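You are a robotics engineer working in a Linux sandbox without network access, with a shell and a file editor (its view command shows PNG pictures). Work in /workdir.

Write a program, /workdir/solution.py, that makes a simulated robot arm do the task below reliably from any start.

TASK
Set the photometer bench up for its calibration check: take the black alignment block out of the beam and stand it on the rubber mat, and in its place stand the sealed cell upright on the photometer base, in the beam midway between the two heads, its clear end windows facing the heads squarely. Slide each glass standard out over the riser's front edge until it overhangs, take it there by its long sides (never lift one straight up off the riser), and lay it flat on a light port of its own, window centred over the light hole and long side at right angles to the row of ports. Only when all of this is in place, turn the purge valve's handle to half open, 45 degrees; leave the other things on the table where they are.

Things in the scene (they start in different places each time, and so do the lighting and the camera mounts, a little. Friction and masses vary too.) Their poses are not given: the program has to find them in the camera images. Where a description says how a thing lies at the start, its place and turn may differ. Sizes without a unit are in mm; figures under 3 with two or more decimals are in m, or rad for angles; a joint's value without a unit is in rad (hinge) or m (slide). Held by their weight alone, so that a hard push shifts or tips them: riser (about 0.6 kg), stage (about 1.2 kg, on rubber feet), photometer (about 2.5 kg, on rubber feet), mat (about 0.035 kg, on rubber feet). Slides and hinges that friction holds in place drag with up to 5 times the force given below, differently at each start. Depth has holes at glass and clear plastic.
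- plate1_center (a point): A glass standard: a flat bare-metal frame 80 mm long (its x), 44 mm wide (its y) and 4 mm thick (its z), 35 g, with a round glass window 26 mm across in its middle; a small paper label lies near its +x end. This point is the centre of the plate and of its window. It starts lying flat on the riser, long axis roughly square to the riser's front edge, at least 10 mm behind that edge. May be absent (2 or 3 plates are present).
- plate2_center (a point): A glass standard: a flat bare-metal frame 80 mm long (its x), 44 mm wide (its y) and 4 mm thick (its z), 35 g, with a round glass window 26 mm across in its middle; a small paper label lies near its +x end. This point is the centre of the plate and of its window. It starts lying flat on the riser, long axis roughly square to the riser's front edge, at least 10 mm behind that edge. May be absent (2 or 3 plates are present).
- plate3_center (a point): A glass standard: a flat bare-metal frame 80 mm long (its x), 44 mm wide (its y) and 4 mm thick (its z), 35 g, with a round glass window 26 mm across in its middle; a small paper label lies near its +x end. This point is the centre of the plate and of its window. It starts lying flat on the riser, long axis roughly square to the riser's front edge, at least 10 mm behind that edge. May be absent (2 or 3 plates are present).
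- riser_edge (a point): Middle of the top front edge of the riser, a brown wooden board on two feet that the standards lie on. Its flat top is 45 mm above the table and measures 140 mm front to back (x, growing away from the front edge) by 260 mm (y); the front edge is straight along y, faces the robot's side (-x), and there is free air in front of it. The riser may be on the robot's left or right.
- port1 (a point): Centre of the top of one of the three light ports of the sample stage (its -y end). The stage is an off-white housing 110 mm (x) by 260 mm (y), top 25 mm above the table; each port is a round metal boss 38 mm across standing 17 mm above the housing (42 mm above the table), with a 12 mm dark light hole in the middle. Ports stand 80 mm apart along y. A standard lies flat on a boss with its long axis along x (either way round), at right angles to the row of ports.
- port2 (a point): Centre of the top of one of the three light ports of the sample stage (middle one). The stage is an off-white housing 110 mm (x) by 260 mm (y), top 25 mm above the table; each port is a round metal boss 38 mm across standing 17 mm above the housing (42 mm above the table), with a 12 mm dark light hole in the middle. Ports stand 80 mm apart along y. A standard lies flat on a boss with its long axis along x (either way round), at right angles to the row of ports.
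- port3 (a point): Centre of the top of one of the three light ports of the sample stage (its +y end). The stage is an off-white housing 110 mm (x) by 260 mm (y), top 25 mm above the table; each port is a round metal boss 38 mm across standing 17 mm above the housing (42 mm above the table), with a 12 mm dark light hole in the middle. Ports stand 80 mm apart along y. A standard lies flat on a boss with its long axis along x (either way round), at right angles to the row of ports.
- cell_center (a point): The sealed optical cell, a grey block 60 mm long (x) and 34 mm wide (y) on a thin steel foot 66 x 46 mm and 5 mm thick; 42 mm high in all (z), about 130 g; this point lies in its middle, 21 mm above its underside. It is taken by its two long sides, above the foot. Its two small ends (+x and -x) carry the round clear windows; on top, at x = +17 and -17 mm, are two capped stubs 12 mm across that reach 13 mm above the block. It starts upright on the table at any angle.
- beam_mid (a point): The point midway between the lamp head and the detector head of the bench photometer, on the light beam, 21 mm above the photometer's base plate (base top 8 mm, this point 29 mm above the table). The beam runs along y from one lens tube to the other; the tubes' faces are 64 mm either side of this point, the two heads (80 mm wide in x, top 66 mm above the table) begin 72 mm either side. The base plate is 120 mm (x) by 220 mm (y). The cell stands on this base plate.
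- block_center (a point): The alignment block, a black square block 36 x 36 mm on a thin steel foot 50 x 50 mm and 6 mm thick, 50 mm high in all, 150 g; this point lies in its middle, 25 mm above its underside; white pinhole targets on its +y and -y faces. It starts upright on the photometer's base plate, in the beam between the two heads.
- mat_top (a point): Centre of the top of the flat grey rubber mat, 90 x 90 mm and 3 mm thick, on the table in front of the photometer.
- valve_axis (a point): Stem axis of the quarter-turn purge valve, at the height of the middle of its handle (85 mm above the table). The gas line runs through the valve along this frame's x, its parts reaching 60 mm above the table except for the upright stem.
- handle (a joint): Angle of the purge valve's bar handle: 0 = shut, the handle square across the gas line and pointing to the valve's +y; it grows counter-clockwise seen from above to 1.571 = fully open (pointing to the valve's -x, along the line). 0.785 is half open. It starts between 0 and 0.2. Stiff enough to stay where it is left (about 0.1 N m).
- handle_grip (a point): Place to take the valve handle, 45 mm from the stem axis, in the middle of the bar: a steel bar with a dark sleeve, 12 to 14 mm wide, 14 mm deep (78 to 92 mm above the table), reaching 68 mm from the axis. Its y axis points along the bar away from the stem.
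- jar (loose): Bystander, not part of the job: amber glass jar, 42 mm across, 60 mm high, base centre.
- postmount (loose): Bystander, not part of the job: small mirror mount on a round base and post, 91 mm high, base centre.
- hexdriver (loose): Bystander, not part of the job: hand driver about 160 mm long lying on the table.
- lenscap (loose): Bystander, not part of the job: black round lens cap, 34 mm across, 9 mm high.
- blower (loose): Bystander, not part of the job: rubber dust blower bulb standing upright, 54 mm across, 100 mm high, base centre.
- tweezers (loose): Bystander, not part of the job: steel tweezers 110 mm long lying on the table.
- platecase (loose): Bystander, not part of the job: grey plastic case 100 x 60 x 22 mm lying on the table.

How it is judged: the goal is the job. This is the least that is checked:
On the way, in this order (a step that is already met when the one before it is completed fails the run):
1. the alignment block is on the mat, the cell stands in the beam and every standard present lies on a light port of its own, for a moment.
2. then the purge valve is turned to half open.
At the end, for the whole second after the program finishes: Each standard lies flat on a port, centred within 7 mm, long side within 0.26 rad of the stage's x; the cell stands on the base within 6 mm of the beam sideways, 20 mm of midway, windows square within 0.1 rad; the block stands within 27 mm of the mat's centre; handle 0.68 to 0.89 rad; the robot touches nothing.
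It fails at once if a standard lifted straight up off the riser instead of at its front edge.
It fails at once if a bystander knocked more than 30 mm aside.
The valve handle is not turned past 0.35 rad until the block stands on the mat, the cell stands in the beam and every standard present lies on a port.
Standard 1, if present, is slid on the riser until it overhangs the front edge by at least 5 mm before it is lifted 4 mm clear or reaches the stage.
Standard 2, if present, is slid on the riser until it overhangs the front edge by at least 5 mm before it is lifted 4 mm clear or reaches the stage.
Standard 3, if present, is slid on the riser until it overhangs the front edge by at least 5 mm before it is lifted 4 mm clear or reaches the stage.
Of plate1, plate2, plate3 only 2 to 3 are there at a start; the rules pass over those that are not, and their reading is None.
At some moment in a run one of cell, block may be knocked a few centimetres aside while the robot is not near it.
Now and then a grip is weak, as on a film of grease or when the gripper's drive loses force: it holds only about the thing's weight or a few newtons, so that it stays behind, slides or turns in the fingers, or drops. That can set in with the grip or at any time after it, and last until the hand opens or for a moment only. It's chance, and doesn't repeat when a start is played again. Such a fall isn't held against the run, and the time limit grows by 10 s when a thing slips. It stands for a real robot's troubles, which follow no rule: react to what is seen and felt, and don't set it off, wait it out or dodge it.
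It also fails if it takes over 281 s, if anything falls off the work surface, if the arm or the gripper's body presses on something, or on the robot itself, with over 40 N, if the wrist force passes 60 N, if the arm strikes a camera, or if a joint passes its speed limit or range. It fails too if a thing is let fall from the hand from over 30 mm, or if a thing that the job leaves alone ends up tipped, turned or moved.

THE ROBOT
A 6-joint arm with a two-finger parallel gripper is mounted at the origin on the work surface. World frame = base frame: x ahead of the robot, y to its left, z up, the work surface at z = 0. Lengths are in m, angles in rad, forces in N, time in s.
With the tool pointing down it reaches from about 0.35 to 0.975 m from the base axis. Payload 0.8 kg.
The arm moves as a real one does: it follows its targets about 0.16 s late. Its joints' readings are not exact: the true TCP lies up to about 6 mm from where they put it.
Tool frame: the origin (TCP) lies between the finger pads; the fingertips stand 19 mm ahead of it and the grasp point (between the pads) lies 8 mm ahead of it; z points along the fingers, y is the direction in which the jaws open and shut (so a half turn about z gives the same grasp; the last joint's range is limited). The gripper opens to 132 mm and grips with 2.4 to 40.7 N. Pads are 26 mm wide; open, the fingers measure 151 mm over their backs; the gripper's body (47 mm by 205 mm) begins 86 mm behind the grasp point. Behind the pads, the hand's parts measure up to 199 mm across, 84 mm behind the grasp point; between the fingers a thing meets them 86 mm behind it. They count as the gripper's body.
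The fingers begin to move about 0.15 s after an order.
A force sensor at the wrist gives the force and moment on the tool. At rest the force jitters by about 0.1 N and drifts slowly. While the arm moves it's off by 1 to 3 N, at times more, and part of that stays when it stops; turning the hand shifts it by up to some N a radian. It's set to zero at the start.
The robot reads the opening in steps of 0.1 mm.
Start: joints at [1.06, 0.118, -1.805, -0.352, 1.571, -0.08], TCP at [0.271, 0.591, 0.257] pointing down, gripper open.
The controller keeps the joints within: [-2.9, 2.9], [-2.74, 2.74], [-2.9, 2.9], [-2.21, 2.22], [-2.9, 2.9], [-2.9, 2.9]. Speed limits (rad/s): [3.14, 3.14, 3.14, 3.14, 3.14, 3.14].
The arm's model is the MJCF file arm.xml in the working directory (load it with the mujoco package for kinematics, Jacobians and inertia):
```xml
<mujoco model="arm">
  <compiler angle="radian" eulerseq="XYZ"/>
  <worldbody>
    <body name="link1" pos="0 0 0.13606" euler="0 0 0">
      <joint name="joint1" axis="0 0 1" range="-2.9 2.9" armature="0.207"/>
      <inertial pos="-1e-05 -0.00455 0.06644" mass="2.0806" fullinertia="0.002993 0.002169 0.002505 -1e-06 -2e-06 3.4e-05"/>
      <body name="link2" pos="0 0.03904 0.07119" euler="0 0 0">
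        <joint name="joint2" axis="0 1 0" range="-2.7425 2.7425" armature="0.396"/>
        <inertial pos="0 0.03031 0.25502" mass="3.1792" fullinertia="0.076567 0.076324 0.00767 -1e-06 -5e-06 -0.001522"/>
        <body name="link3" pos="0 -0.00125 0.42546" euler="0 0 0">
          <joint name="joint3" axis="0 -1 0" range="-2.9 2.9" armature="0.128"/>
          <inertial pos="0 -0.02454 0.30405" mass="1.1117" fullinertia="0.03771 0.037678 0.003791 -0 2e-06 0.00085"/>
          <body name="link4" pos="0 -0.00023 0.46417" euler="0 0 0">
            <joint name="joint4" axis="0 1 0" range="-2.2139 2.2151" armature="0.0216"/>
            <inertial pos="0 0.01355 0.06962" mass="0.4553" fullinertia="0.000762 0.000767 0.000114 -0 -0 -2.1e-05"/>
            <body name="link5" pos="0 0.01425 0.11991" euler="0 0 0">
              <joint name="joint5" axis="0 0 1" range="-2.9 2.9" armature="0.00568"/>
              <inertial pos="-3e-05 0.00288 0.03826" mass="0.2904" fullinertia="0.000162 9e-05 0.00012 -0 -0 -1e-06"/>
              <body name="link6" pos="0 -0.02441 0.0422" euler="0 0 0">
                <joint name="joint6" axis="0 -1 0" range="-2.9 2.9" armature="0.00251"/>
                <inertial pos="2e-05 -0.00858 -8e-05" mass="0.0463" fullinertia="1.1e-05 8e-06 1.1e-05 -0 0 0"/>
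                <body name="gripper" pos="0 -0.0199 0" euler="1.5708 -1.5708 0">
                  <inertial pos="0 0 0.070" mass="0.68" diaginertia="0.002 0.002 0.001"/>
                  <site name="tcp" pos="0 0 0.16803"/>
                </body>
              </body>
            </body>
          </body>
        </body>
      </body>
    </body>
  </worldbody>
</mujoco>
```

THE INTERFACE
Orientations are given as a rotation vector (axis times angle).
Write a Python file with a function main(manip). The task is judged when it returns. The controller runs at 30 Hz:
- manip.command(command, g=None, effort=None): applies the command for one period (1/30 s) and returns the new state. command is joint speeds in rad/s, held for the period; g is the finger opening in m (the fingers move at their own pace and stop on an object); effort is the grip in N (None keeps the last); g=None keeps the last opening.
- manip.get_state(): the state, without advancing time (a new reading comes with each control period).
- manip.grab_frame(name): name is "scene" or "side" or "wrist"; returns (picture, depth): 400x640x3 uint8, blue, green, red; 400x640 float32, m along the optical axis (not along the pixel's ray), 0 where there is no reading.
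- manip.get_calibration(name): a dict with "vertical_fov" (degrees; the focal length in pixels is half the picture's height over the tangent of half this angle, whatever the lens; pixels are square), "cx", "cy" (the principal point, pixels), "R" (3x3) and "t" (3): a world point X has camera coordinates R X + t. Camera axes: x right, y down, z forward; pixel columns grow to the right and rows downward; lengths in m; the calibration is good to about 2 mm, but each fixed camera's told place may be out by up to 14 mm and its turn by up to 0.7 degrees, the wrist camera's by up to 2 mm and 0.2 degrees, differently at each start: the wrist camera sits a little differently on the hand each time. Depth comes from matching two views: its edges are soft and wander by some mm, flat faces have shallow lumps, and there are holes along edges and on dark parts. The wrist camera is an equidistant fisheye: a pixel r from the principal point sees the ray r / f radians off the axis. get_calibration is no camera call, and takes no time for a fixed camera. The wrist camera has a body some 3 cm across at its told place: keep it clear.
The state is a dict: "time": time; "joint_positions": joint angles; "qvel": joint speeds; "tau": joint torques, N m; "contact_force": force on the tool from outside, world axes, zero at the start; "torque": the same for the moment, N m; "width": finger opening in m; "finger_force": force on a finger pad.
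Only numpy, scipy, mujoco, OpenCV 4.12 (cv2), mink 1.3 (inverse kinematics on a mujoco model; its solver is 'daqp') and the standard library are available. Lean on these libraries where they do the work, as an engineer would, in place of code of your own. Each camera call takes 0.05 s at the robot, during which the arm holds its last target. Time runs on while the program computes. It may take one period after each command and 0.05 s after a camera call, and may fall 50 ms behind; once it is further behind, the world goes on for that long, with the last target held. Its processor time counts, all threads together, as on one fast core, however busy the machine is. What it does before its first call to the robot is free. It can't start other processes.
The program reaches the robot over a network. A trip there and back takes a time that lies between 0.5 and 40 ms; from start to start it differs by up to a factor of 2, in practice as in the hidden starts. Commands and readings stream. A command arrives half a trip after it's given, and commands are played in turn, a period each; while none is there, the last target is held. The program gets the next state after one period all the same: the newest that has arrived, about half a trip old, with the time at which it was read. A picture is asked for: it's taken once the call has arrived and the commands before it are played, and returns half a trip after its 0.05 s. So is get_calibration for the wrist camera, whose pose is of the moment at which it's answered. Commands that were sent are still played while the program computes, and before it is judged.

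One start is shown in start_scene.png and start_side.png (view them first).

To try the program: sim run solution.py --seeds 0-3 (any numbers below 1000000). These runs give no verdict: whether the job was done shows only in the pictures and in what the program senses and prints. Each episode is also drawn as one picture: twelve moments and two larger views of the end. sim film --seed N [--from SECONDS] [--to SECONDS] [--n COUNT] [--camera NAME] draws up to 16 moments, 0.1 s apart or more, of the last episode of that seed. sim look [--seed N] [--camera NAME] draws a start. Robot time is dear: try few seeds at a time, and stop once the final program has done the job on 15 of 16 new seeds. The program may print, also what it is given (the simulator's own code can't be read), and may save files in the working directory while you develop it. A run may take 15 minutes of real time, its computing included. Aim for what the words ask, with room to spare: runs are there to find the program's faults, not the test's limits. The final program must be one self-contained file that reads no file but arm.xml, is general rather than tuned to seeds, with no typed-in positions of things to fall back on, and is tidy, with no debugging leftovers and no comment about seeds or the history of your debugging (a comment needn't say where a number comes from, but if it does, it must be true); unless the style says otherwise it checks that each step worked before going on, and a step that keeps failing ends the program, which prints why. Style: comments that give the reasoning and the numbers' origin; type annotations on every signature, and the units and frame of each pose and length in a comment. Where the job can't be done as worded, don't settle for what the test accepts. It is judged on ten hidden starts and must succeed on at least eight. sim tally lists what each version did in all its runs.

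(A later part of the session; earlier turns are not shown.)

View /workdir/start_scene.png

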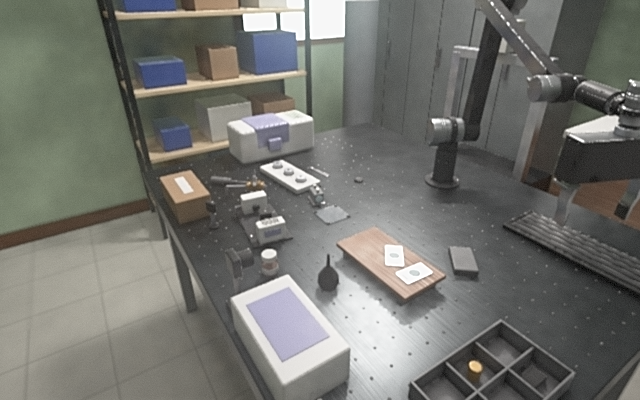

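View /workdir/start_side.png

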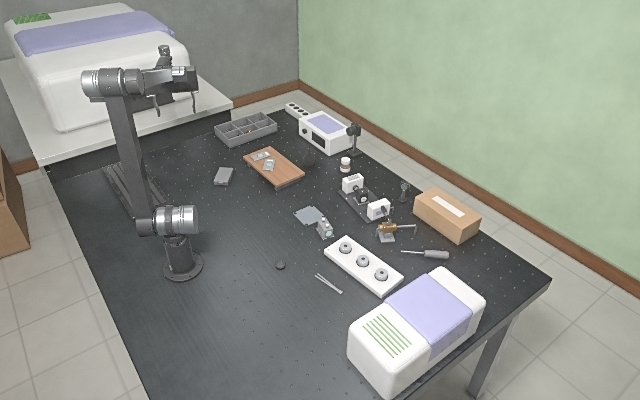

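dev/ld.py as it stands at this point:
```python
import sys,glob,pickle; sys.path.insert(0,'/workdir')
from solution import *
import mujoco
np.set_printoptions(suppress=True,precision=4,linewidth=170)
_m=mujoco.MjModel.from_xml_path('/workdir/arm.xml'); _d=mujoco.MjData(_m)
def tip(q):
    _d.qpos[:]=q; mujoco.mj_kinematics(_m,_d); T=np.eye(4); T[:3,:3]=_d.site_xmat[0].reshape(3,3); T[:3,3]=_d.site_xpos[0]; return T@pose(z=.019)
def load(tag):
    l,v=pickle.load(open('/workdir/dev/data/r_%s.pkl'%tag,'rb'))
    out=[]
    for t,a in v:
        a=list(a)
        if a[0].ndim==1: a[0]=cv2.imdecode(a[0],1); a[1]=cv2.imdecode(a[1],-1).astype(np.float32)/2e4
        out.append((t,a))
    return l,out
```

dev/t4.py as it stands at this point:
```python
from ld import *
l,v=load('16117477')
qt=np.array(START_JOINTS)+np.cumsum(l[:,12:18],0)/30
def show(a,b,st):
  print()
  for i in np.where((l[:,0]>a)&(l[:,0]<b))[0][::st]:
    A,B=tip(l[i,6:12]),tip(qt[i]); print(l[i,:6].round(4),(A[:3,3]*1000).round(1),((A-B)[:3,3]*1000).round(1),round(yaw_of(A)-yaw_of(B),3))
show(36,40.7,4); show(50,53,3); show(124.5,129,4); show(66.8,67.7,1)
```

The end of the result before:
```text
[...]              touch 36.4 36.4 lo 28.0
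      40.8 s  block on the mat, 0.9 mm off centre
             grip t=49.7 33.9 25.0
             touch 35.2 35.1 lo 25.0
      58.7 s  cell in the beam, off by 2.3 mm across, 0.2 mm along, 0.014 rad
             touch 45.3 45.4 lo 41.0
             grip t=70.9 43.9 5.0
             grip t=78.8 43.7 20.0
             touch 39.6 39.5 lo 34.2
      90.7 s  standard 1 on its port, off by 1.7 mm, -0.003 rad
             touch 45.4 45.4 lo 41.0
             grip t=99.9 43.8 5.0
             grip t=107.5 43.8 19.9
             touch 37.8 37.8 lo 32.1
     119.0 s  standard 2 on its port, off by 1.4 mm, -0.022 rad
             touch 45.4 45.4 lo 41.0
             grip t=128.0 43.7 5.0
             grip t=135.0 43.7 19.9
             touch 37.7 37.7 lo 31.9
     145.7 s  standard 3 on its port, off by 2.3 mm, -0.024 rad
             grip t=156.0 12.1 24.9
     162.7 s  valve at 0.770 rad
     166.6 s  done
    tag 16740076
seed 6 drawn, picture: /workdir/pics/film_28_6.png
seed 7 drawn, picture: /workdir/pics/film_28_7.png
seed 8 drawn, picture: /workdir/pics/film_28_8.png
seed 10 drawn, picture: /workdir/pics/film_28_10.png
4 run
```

```bash
cd /workdir; sim film --seed 6 --from 58 --to 72 --n 16 --camera wrist; sim film --seed 8 --from 76 --to 84 --n 8 --camera side; cd dev;  cat > t4.py <<'E'
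from ld import *
l,v=load(sys.argv[1])
qt=np.array(START_JOINTS)+np.cumsum(l[:,12:18],0)/30
def show(a,b,st):
  print()
  for i in np.where((l[:,0]>a)&(l[:,0]<b))[0][::st]:
    A,B=tip(l[i,6:12]),tip(qt[i]); print(l[i,:6].round(4),(A[:3,3]*1000).round(1),((A-B)[:3,3]*1000).round(1),round(yaw_of(A)-yaw_of(B),3))
a=list(map(float,sys.argv[2:]))
for i in range(0,len(a),3): show(a[i],a[i+1],int(a[i+2]))
E
python3 t4.py 16740076 24 25.4 2 53 56 2 69.5 74 4
```

```text
picture: /workdir/pics/part_0_6.png
picture: /workdir/pics/part_1_8.png

[24.0083  0.054   0.      0.2772  0.0079 -1.0796] [624.7 -68.1  38.7] [0.2 0.2 2.2] 0.0
[24.075   0.054   0.      0.1725 -0.384  -0.9096] [624.9 -68.2  37.7] [0.3 0.2 1.2] 0.0
[24.1417  0.054   0.      0.2613 -0.1699 -1.0765] [625.1 -68.2  37.3] [0.5 0.2 0.9] 0.0
[24.2083  0.0496  0.      0.2567 -0.0493 -1.0735] [625.1 -68.2  37.2] [0.6 0.2 0.7] 0.0
[24.275   0.0381  0.      0.5083 -0.2656 -0.9874] [625.1 -68.2  37.1] [0.5 0.1 0.6] 0.0
[24.3417  0.036  24.76    0.2512 -0.3266 -0.6686] [625.1 -68.4  37.1] [ 0.5 -0.   0.6] 0.0
[24.4083  0.036  24.7605  0.1639 -0.2756 -0.5174] [625.1 -68.4  37.1] [ 0.5 -0.   0.6] 0.0
[24.475   0.036  24.7599  0.176  -0.1709 -0.5652] [625.1 -68.4  37.1] [ 0.5 -0.   0.1] 0.0
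[24.5417  0.036   7.7933  0.3986 -0.1603 -0.7929] [625.1 -68.4  37.1] [ 0.5 -0.  -2.6] 0.001
[24.6083  0.036   6.9645  0.5894 -0.2831 -0.5391] [625.1 -68.3  37.1] [ 0.5  0.  -7.5] 0.001
[24.675   0.036   6.9188  1.6227 -0.3704 -0.5143] [624.1 -68.1  37. ] [ -0.5   0.3 -13.4] 0.001
[24.7417  0.036   6.9162  0.5822 -0.4127 -2.4921] [620.9 -67.6  37.6] [ -3.7   0.7 -17.7] 0.0
[24.8083  0.0359  6.9162  0.362  -0.2268 -1.8762] [620.6 -67.5  42.1] [ -4.    0.8 -15.8] 0.001
[24.875   0.0359  6.9157  1.2017 -0.3198 -0.8682] [621.2 -67.7  47.9] [ -3.4   0.7 -10.6] 0.001
[24.9417  0.0358  6.915   0.2179 -0.2011 -1.4929] [620.4 -67.5  50.6] [-4.   0.8 -7.8] 0.0
[25.0083  0.0355  6.8748 -0.0678  0.0393 -1.4985] [620.4 -67.5  52.5] [-2.6  0.4 -6. ] -0.002
[25.075   0.0161  0.     -0.0305  0.2172 -1.97  ] [622.5 -68.3  56.3] [ 0.9 -0.7 -2.1] -0.003
[25.1417  0.004   0.      0.4067 -0.0126 -1.0778] [622.4 -68.5  57.8] [ 0.7 -0.9 -0.6] -0.003
[25.2083  0.0022  0.     -0.6254  0.0396 -1.6111] [621.7 -68.3  57.7] [-0.  -0.8 -0.7] -0.002
[25.275   0.0111  0.      0.5872 -0.2912 -1.1419] [622.7 -68.5  59.1] [ 1.  -0.9  0.7] -0.001
[25.3417  0.0231  0.      0.5377 -0.2498 -1.3711] [622.6 -68.3  59.3] [ 0.9 -0.8  0.8] -0.001

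[53.0167  0.0339 21.3782 -0.1759 -0.766  -2.4709] [640.6 -64.5  33.6] [0.5 0.4 0.5] 0.001
[53.0833  0.0339 21.3788 -0.2245 -0.7403 -2.3242] [640.5 -64.4  33.6] [0.4 0.5 0.4] 0.001
[53.15    0.0339 21.3789 -0.1651 -0.7536 -2.2472] [640.5 -64.4  33.5] [0.4 0.5 0.4] 0.001
[53.2167  0.0339 21.3789 -0.0962 -0.7842 -2.2269] [640.4 -64.4  33.5] [0.3 0.5 0.4] 0.001
[53.2833  0.0339 21.3789 -0.1129 -0.6123 -2.2528] [640.4 -64.4  33.5] [0.3 0.5 0.3] 0.001
[53.35    0.0339 21.3788 -0.1845 -0.7402 -2.1558] [640.4 -64.4  33.4] [0.3 0.5 0.5] 0.001
[53.4167  0.0339 21.3793 -0.3177 -0.6631 -2.2011] [640.4 -64.5  33.4] [0.3 0.4 0.8] 0.001
[53.4833  0.0339 21.3793 -0.3629 -0.0669 -2.1103] [640.3 -64.5  33. ] [0.2 0.4 0.8] 0.001
[53.55    0.0339 21.3785 -0.3993 -0.6646 -2.1103] [640.3 -64.5  32.5] [0.2 0.4 0.8] 0.001
[53.6167  0.0339 21.3783 -0.4039 -0.55   -2.3321] [640.4 -64.5  32.3] [0.4 0.4 1. ] 0.001
[53.6833  0.0339 21.3801 -0.4484 -0.6383 -2.3851] [640.6 -64.5  32.1] [0.5 0.4 1.1] 0.001
[53.75    0.0339 21.379  -0.4089 -0.4338 -2.0029] [640.6 -64.6  31.7] [0.5 0.4 1.2] 0.001
[53.8167  0.0339 21.379  -0.218  -0.4659 -1.7413] [640.6 -64.8  31.5] [0.5 0.1 1.4] 0.001
[53.8833  0.0339 21.3785 -0.6355 -0.7997 -1.2714] [640.7 -64.9  31.3] [0.6 0.  1.6] 0.001
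[53.95    0.0339 21.3796 -0.8318 -0.7899 -0.7655] [641.1 -64.9  31.3] [ 1. -0.  2.] 0.001
[54.0167  0.0339 21.3794 -1.018  -0.554   0.2834] [641.3 -65.   31.3] [ 1.2 -0.1 -0.5] 0.001
[54.0833  0.0339 21.3792 -0.5424 -0.6401  0.1584] [641.4 -65.   31.3] [ 1.3 -0.1 -0.5] 0.001
[54.15    0.0339 21.378  -0.2908 -0.7354 -0.1598] [641.4 -65.   31.3] [ 1.3 -0.1 -0.5] 0.001
[54.2167  0.0339 21.3786  0.289  -0.7753 -0.3704] [641.4 -65.   31.3] [ 1.3 -0.1 -0.5] 0.001
[54.2833  0.0339 21.3792  0.2156 -0.6423  0.1074] [641.2 -65.   31.2] [ 1.2 -0.1 -0.6] 0.001
[54.35    0.0339 21.3792 -0.013  -0.6424  0.3459] [641.1 -64.9  31.2] [ 1.1 -0.  -0.6] 0.001
[54.4167  0.0339 20.0003  0.0228 -0.7642  0.6015] [641.1 -64.9  31.2] [ 1.  -0.  -0.6] 0.001
[54.4833  0.0339 20.0014  0.0016 -0.854   0.7934] [641.  -64.9  31.2] [ 1.  -0.  -0.6] 0.001
[54.55    0.0383  0.     -0.3021 -0.2332 -0.6323] [639.9 -64.5  30.1] [-0.2  0.4 -1.7] 0.001
[54.6167  0.0479  0.     -0.61   -1.0133 -1.087 ] [637.7 -64.1  28.2] [-2.4  0.8 -3.6] 0.001
[54.6833  0.051   0.     -0.1803 -0.9827 -0.9741] [638.1 -64.2  28.6] [-2.   0.8 -3.2] 0.001
[54.75    0.0518  0.     -0.1323 -0.7396 -0.7296] [638.5 -64.2  29. ] [-1.6  0.7 -2.8] 0.001
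[54.8167  0.052   0.     -0.3897 -0.2464 -1.0769] [637.7 -63.9  28.2] [-2.4  1.  -3.6] 0.001
[54.8833  0.052   0.     -0.1052 -0.3811 -1.0943] [638.1 -64.   28.7] [-2.   0.9 -3.1] 0.001
[54.95    0.052   0.     -0.0091 -0.6132 -0.6446] [638.6 -64.3  29.6] [-1.5  0.6 -2.5] 0.0
[55.0167  0.052   0.     -0.0396 -0.9524 -0.8293] [638.3 -64.5  29.9] [-1.8  0.4 -3.5] -0.0
[55.0833  0.052   0.     -0.3336 -0.919  -1.1236] [638.4 -64.6  30.5] [-1.7  0.3 -5.1] -0.0
[55.15    0.052   0.     -0.4223 -1.4275 -1.2462] [638.3 -64.6  31.9] [-1.8  0.3 -7.4] -0.0
[55.2167  0.052   0.     -0.3908 -1.374  -1.0479] [637.8 -64.6  33.8] [ -2.3   0.3 -10.5] -0.0
[55.2833  0.052   0.     -0.4242 -0.7802 -1.6769] [637.1 -64.4  36.8] [ -2.9   0.5 -13.8] -0.0
[55.35    0.052   0.      0.1368 -0.7228 -1.3861] [636.3 -64.3  40.8] [ -3.8   0.6 -17. ] -0.0
[55.4167  0.052   0.     -0.4952 -0.9626 -2.1957] [635.5 -64.1  45.9] [ -4.6   0.8 -20. ] -0.0
[55.4833  0.052   0.     -0.1822 -0.5239 -0.8784] [636.2 -64.3  53.4] [ -3.9   0.6 -21. ] -0.0
[55.55    0.052   0.     -0.2807 -0.657  -1.064 ] [637.9 -64.6  62.6] [ -2.2   0.3 -20.3] -0.0
[55.6167  0.052   0.     -0.353  -1.0298 -0.1403] [639.  -64.7  72. ] [ -1.1   0.2 -19.2] -0.0
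[55.6833  0.052   0.     -0.4174 -0.8357 -0.9386] [639.5 -64.9  80.8] [ -0.6   0.  -18.1] -0.0
[55.75    0.052   0.     -0.1309 -0.6782 -0.4222] [639.8 -64.9  89.2] [ -0.3   0.  -16.4] -0.0
[55.8167  0.052   0.     -1.0082 -0.9406 -1.308 ] [640.1 -65.   97.1] [ -0.   -0.  -14.2] -0.0
[55.8833  0.052   0.     -0.9041 -1.7015 -1.0734] [640.3 -65.  104. ] [  0.2  -0.1 -11.6] -0.0
[55.95    0.052   0.      0.4646 -1.1861  0.1825] [640.3 -65.  109.8] [ 0.3 -0.1 -8.8] -0.0

[69.525   0.053   0.      0.296  -0.0346 -0.9465] [507.8 107.3  43.1] [0.2 0.2 0.9] 0.001
[69.6583  0.053   0.      0.6065 -0.0945 -0.8835] [507.8 107.3  43.1] [0.2 0.2 0.9] 0.0
[69.7917  0.053   0.      0.3612 -0.1642 -1.1247] [507.5 107.3  42.8] [-0.1  0.2  0.7] 0.0
[69.925   0.053   0.      0.2628 -0.1864 -0.7736] [507.7 107.3  43. ] [0.1 0.2 0.8] 0.0
[70.0583  0.053   0.      0.5565 -0.1971 -0.8136] [507.8 107.2  43.1] [0.2 0.1 0.9] 0.0
[70.1917  0.053   0.      0.5866 -0.2509 -1.0141] [507.7 107.2  42.8] [0.1 0.1 0.7] 0.0
[70.325   0.053   0.      0.145  -0.2097 -0.5804] [507.4 107.1  42.3] [-0.2  0.1  0.1] 0.0
[70.4583  0.053   0.      0.4477 -0.2417 -0.7179] [507.5 107.2  42.2] [-0.1  0.1  0. ] 0.0
[70.5917  0.053   0.      0.458  -0.2301 -0.9615] [507.5 107.1  42.1] [-0.1  0.1 -0.1] 0.0
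[70.725   0.0485  0.      0.294  -0.034  -0.9682] [507.4 107.1  42. ] [-0.2  0.1 -0.2] 0.0
[70.8583  0.0439  5.0001  0.2407  0.0695 -0.6869] [507.4 107.3  42. ] [-0.2  0.2 -0.1] 0.0
[70.9917  0.0439  5.      0.274   0.1192 -0.7745] [507.4 107.3  42. ] [-0.2  0.2 -0.1] 0.0
[71.125   0.0439  5.0002  0.4829 -0.0662 -0.8569] [507.4 107.3  42. ] [ 1.2  0.1 -0.1] 0.0
[71.2583  0.0439  5.0002  0.6624  0.0703 -0.6676] [507.4 107.2  42. ] [ 5.5 -0.1 -0.1] 0.001
[71.3917  0.0439  5.0003  1.1886 -0.0157  1.0943] [504.3 106.7  42. ] [10.  -1.2 -0.1] 0.001
[71.525   0.0439  5.0001  0.9291  0.6428  0.3917] [496.4 105.9  42. ] [12.5 -2.5 -0.1] 0.0
[71.6583  0.0439  5.0002  0.5365 -0.3853  0.3298] [485.7 105.5  42. ] [14.  -3.5 -0. ] -0.0
[71.7917  0.0439  5.      0.3131 -1.2707  0.329 ] [473.6 105.9  42.1] [14.2 -3.8  0. ] -0.001
[71.925   0.0439  5.      0.796  -0.73    0.167 ] [461.1 108.   42.1] [12.6 -2.3  0.1] 0.001
[72.0583  0.0439  5.      0.4947 -1.1227 -0.6575] [450.  109.6  42.1] [ 9.9 -1.2  0.1] 0.003
[72.1917  0.0439  5.      1.09   -0.2341 -1.4432] [441.4 110.6  42.1] [ 6.4 -0.4  0.1] 0.003
[72.325   0.0439  5.0001  0.2904  0.269  -0.2631] [436.  111.1  42.1] [ 3.  -0.   0.1] 0.002
[72.4583  0.0439  5.0001  0.6831  0.2325  0.1576] [433.7 111.2  42.1] [0.9 0.1 0.1] 0.001
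[72.5917  0.0439  5.0002  0.5276 -0.0491 -0.2441] [433.1 111.2  42.1] [0.3 0.1 0.2] 0.0
[72.725   0.0439  5.0002  0.4041 -0.033  -0.2503] [433.  111.2  42.1] [0.2 0.  0.2] 0.0
[72.8583  0.0434 20.0003  0.3465 -0.1966 -0.0569] [433.  111.2  42.1] [0.2 0.  0.1] 0.0
[72.9917  0.0504  0.9359 -0.573  -0.5194  0.9197] [432.3 111.5  41.6] [-0.5  0.4 -0.3] 0.001
[73.125   0.0528  0.2509  0.3543  0.1155 -0.302 ] [432.4 112.8  41.8] [-0.5  1.7 -0.2] 0.003
[73.2583  0.053   0.1677  0.2761  0.0434 -0.6801] [432.3 112.9  41.8] [-0.5  1.7 -0.2] 0.003
[73.3917  0.053   0.2792  0.2302  0.2403 -0.5003] [432.3 112.9  41.8] [-0.5  1.7 -1.2] 0.003
[73.525   0.053   0.      0.0197 -0.0046 -0.8951] [431.9 112.3  42.7] [-0.9  1.1 -6.3] 0.002
[73.6583  0.053   0.      0.1292  0.0762 -1.1096] [429.6 111.6  46.7] [ -3.2   0.4 -14.3] 0.001
[73.7917  0.053   0.      0.8095  0.3144 -0.7462] [427.4 111.1  55.9] [ -5.4  -0.1 -21.3] 0.001
[73.925   0.053   0.      1.3517 -0.0119 -0.5157] [428.3 111.2  71.8] [ -4.5   0.1 -22.6] 0.001
```

View /workdir/pics/part_0_6.png

View /workdir/pics/part_1_8.png

```bash
cd /workdir/dev; python3 t4.py 16740076 49.4 53 3
```

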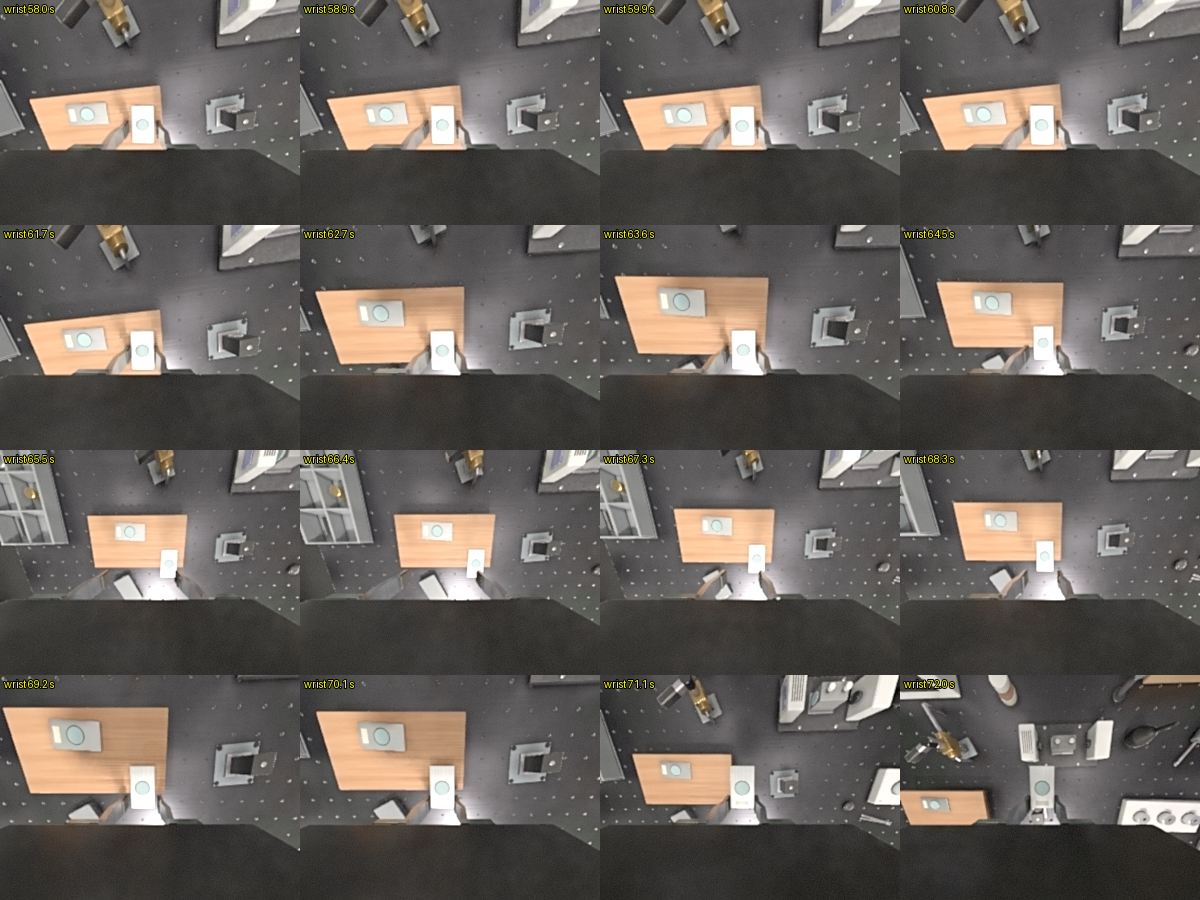

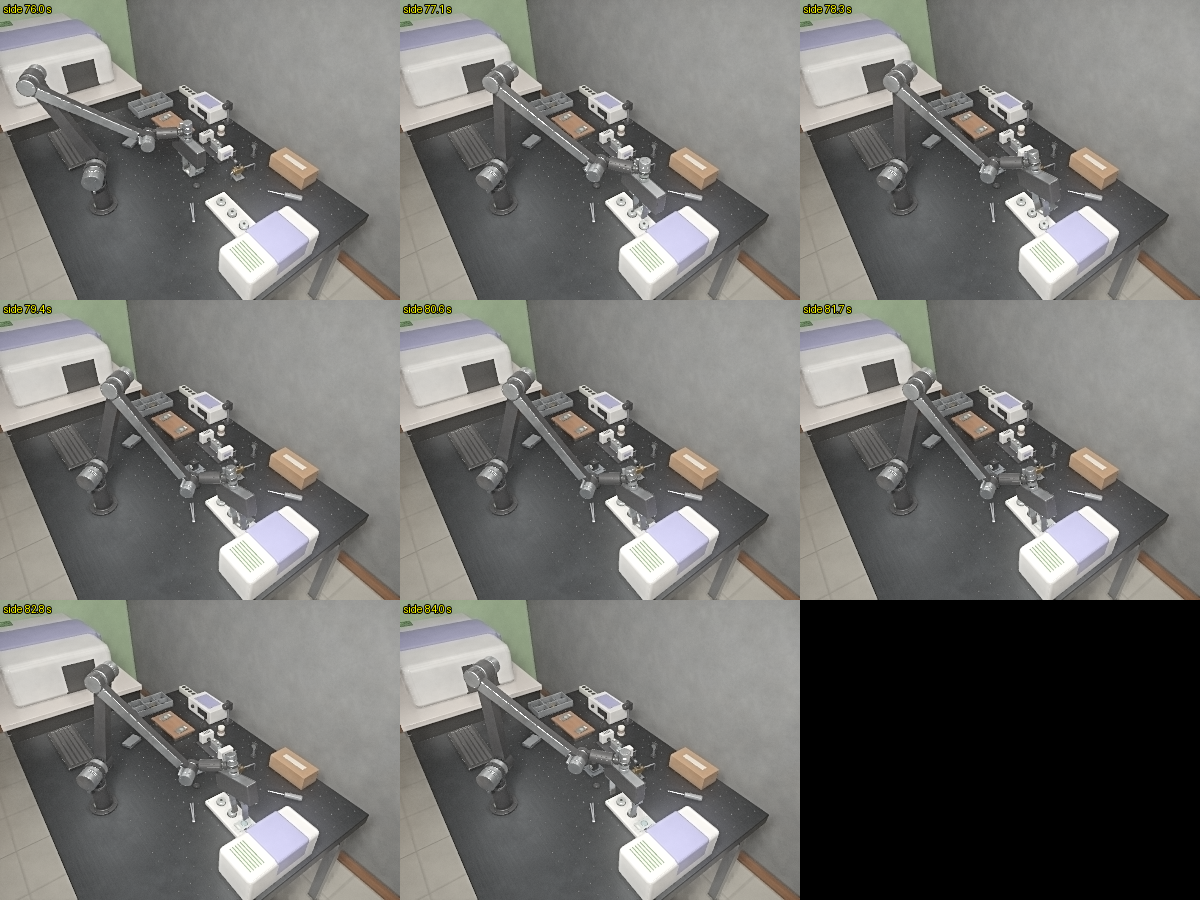

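```text

[49.4167  0.052   0.     -0.3099 -0.6831 -0.936 ] [ 500.2 -153.5   20.9] [ 0.6 -0.2  0.8] 0.0
[49.5167  0.0422  0.     -0.3178 -0.7495 -0.7503] [ 500.1 -153.5   20.7] [ 0.5 -0.2  0.6] -0.0
[49.6167  0.0339 24.9621 -0.1098 -0.6714 -0.6962] [ 499.8 -153.9   20.5] [ 0.2 -0.5  0.4] -0.001
[49.7167  0.0339 24.96    0.0017 -0.7632 -1.125 ] [ 499.8 -153.9   20.5] [ 0.2 -0.5  0.4] -0.001
[49.8167  0.0339 21.4737 -0.1406 -0.7128 -0.6301] [ 499.8 -154.    20.6] [ 0.2 -0.6 -1.6] -0.0
[49.9167  0.0339 21.3809  0.4207 -0.8055 -0.1304] [ 499.7 -153.9   20.6] [ 0.2 -0.6 -7.6] -0.0
[50.0167  0.0339 21.3786 -0.726  -0.9912 -2.8363] [ 496.1 -152.3   20.7] [ -3.5   1.  -16.1] -0.001
[50.1167  0.0339 21.3792 -0.1288 -1.242  -2.9817] [ 496.3 -152.1   28.1] [ -3.3   1.2 -16.9] -0.001
[50.2167  0.0339 21.3791 -0.5108  0.1241 -2.6995] [ 494.8 -151.5   35.7] [ -4.8   1.8 -14. ] -0.001
[50.3167  0.0339 21.3784 -0.5821 -0.7985 -2.0556] [ 495.3 -151.7   42.4] [-4.3  1.6 -8.2] -0.0
[50.4167  0.0339 21.3787 -0.5184 -0.916  -1.9314] [ 498.3 -152.6   48.1] [-2.5 -2.5 -2.5] -0.002
[50.5167  0.0339 21.3787 -0.4318 -0.6635 -1.9088] [ 498.7 -151.9   49.1] [ -7.1 -15.4  -1.5] -0.013
[50.6167  0.0339 21.3792 -0.9453 -0.6179 -2.3635] [ 502.5 -142.8   50. ] [ -9.  -22.   -0.7] -0.017
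[50.7167  0.0339 21.3792 -0.0308 -0.7976 -1.8528] [ 510.2 -125.2   52.1] [ -3.8 -11.1   1.5] -0.008
[50.8167  0.0339 21.3783  0.2661 -0.5156 -2.2985] [ 515.1 -111.6   53.7] [0.7 2.2 3.1] 0.01
[50.9167  0.0339 21.3788 -0.8116 -0.2265 -2.3658] [ 515.2 -111.7   53.1] [-4.2  0.2  2.5] 0.007
[51.0167  0.0339 21.3787 -1.065  -1.5539 -2.1658] [ 517.5 -113.5   51.6] [-14.7  -6.6   1. ] -0.005
[51.1167  0.0339 21.3775 -1.4294 -2.7778 -2.6625] [ 525.7 -115.9   51.3] [-26.8 -16.9   0.7] -0.012
[51.2167  0.0339 21.3781 -0.4218 -1.196  -2.3739] [ 543.6 -106.3   51.1] [-33.5 -16.8   0.5] -0.012
[51.3167  0.0339 21.3785 -1.1758 -0.5653 -1.4343] [565.6 -98.3  51.1] [-36.  -18.4   0.5] -0.013
[51.4167  0.0339 21.3785  0.5905 -1.3054 -2.6962] [589.7 -89.4  51.4] [-32.2 -17.4   0.8] -0.012
[51.5167  0.0339 21.3788 -0.7852 -1.9098 -2.5024] [611.9 -78.5  51.5] [-22.8 -11.5   0.9] -0.01
[51.6167  0.0339 21.3792 -0.0624 -1.0089 -2.271 ] [627.9 -70.3  51.5] [-11.8  -5.2   0.9] -0.004
[51.7167  0.0339 21.3784  0.4547 -1.1297 -2.0029] [636.9 -61.7  51.2] [-3.2  3.2  0.7] 0.005
[51.8167  0.0339 21.3788 -0.5391  0.1928 -1.1879] [639.2 -61.2  50.6] [-0.8  3.7  0.8] 0.005
[51.9167  0.0339 21.3784 -0.7001 -1.486  -2.0739] [639.2 -66.9  49.9] [-0.9 -2.   2.9] -0.001
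[52.0167  0.0339 21.3789 -0.3872 -0.6481 -2.8143] [639.2 -68.3  47.7] [-0.9 -3.4  5.1] -0.007
[52.1167  0.0339 21.3786 -0.5379 -1.8162 -2.0747] [639.6 -71.3  44.8] [-0.5 -6.4  6.7] -0.007
[52.2167  0.0339 21.3792 -0.1487 -0.5401 -1.7105] [641.4 -66.7  41.5] [ 1.3 -1.8  6.8] -0.005
[52.3167  0.0339 21.3782 -0.0918 -0.5857 -2.0344] [641.9 -66.1  38.1] [ 1.8 -1.1  4.9] -0.002
[52.4167  0.0339 21.3786 -0.0744 -1.1217 -1.73  ] [642.7 -65.3  36.5] [ 2.6 -0.3  3.4] 0.0
[52.5167  0.0339 21.3793 -0.3423 -0.947  -2.5142] [643.  -64.6  35.9] [2.9 0.3 2.7] 0.001
[52.6167  0.0339 21.379  -0.34   -0.876  -2.0884] [643.2 -64.8  35.9] [3.1 0.1 2.7] 0.001
[52.7167  0.0339 21.3789 -0.2901 -0.4113 -2.2401] [642.2 -64.7  35.1] [2.2 0.2 1.9] 0.001
[52.8167  0.0339 21.3787 -0.3314 -0.6351 -2.4063] [641.2 -64.5  34.1] [1.1 0.4 1. ] 0.001
[52.9167  0.0339 21.3789 -0.2772 -1.0469 -2.0572] [640.9 -64.5  34. ] [0.9 0.4 0.8] 0.001
```

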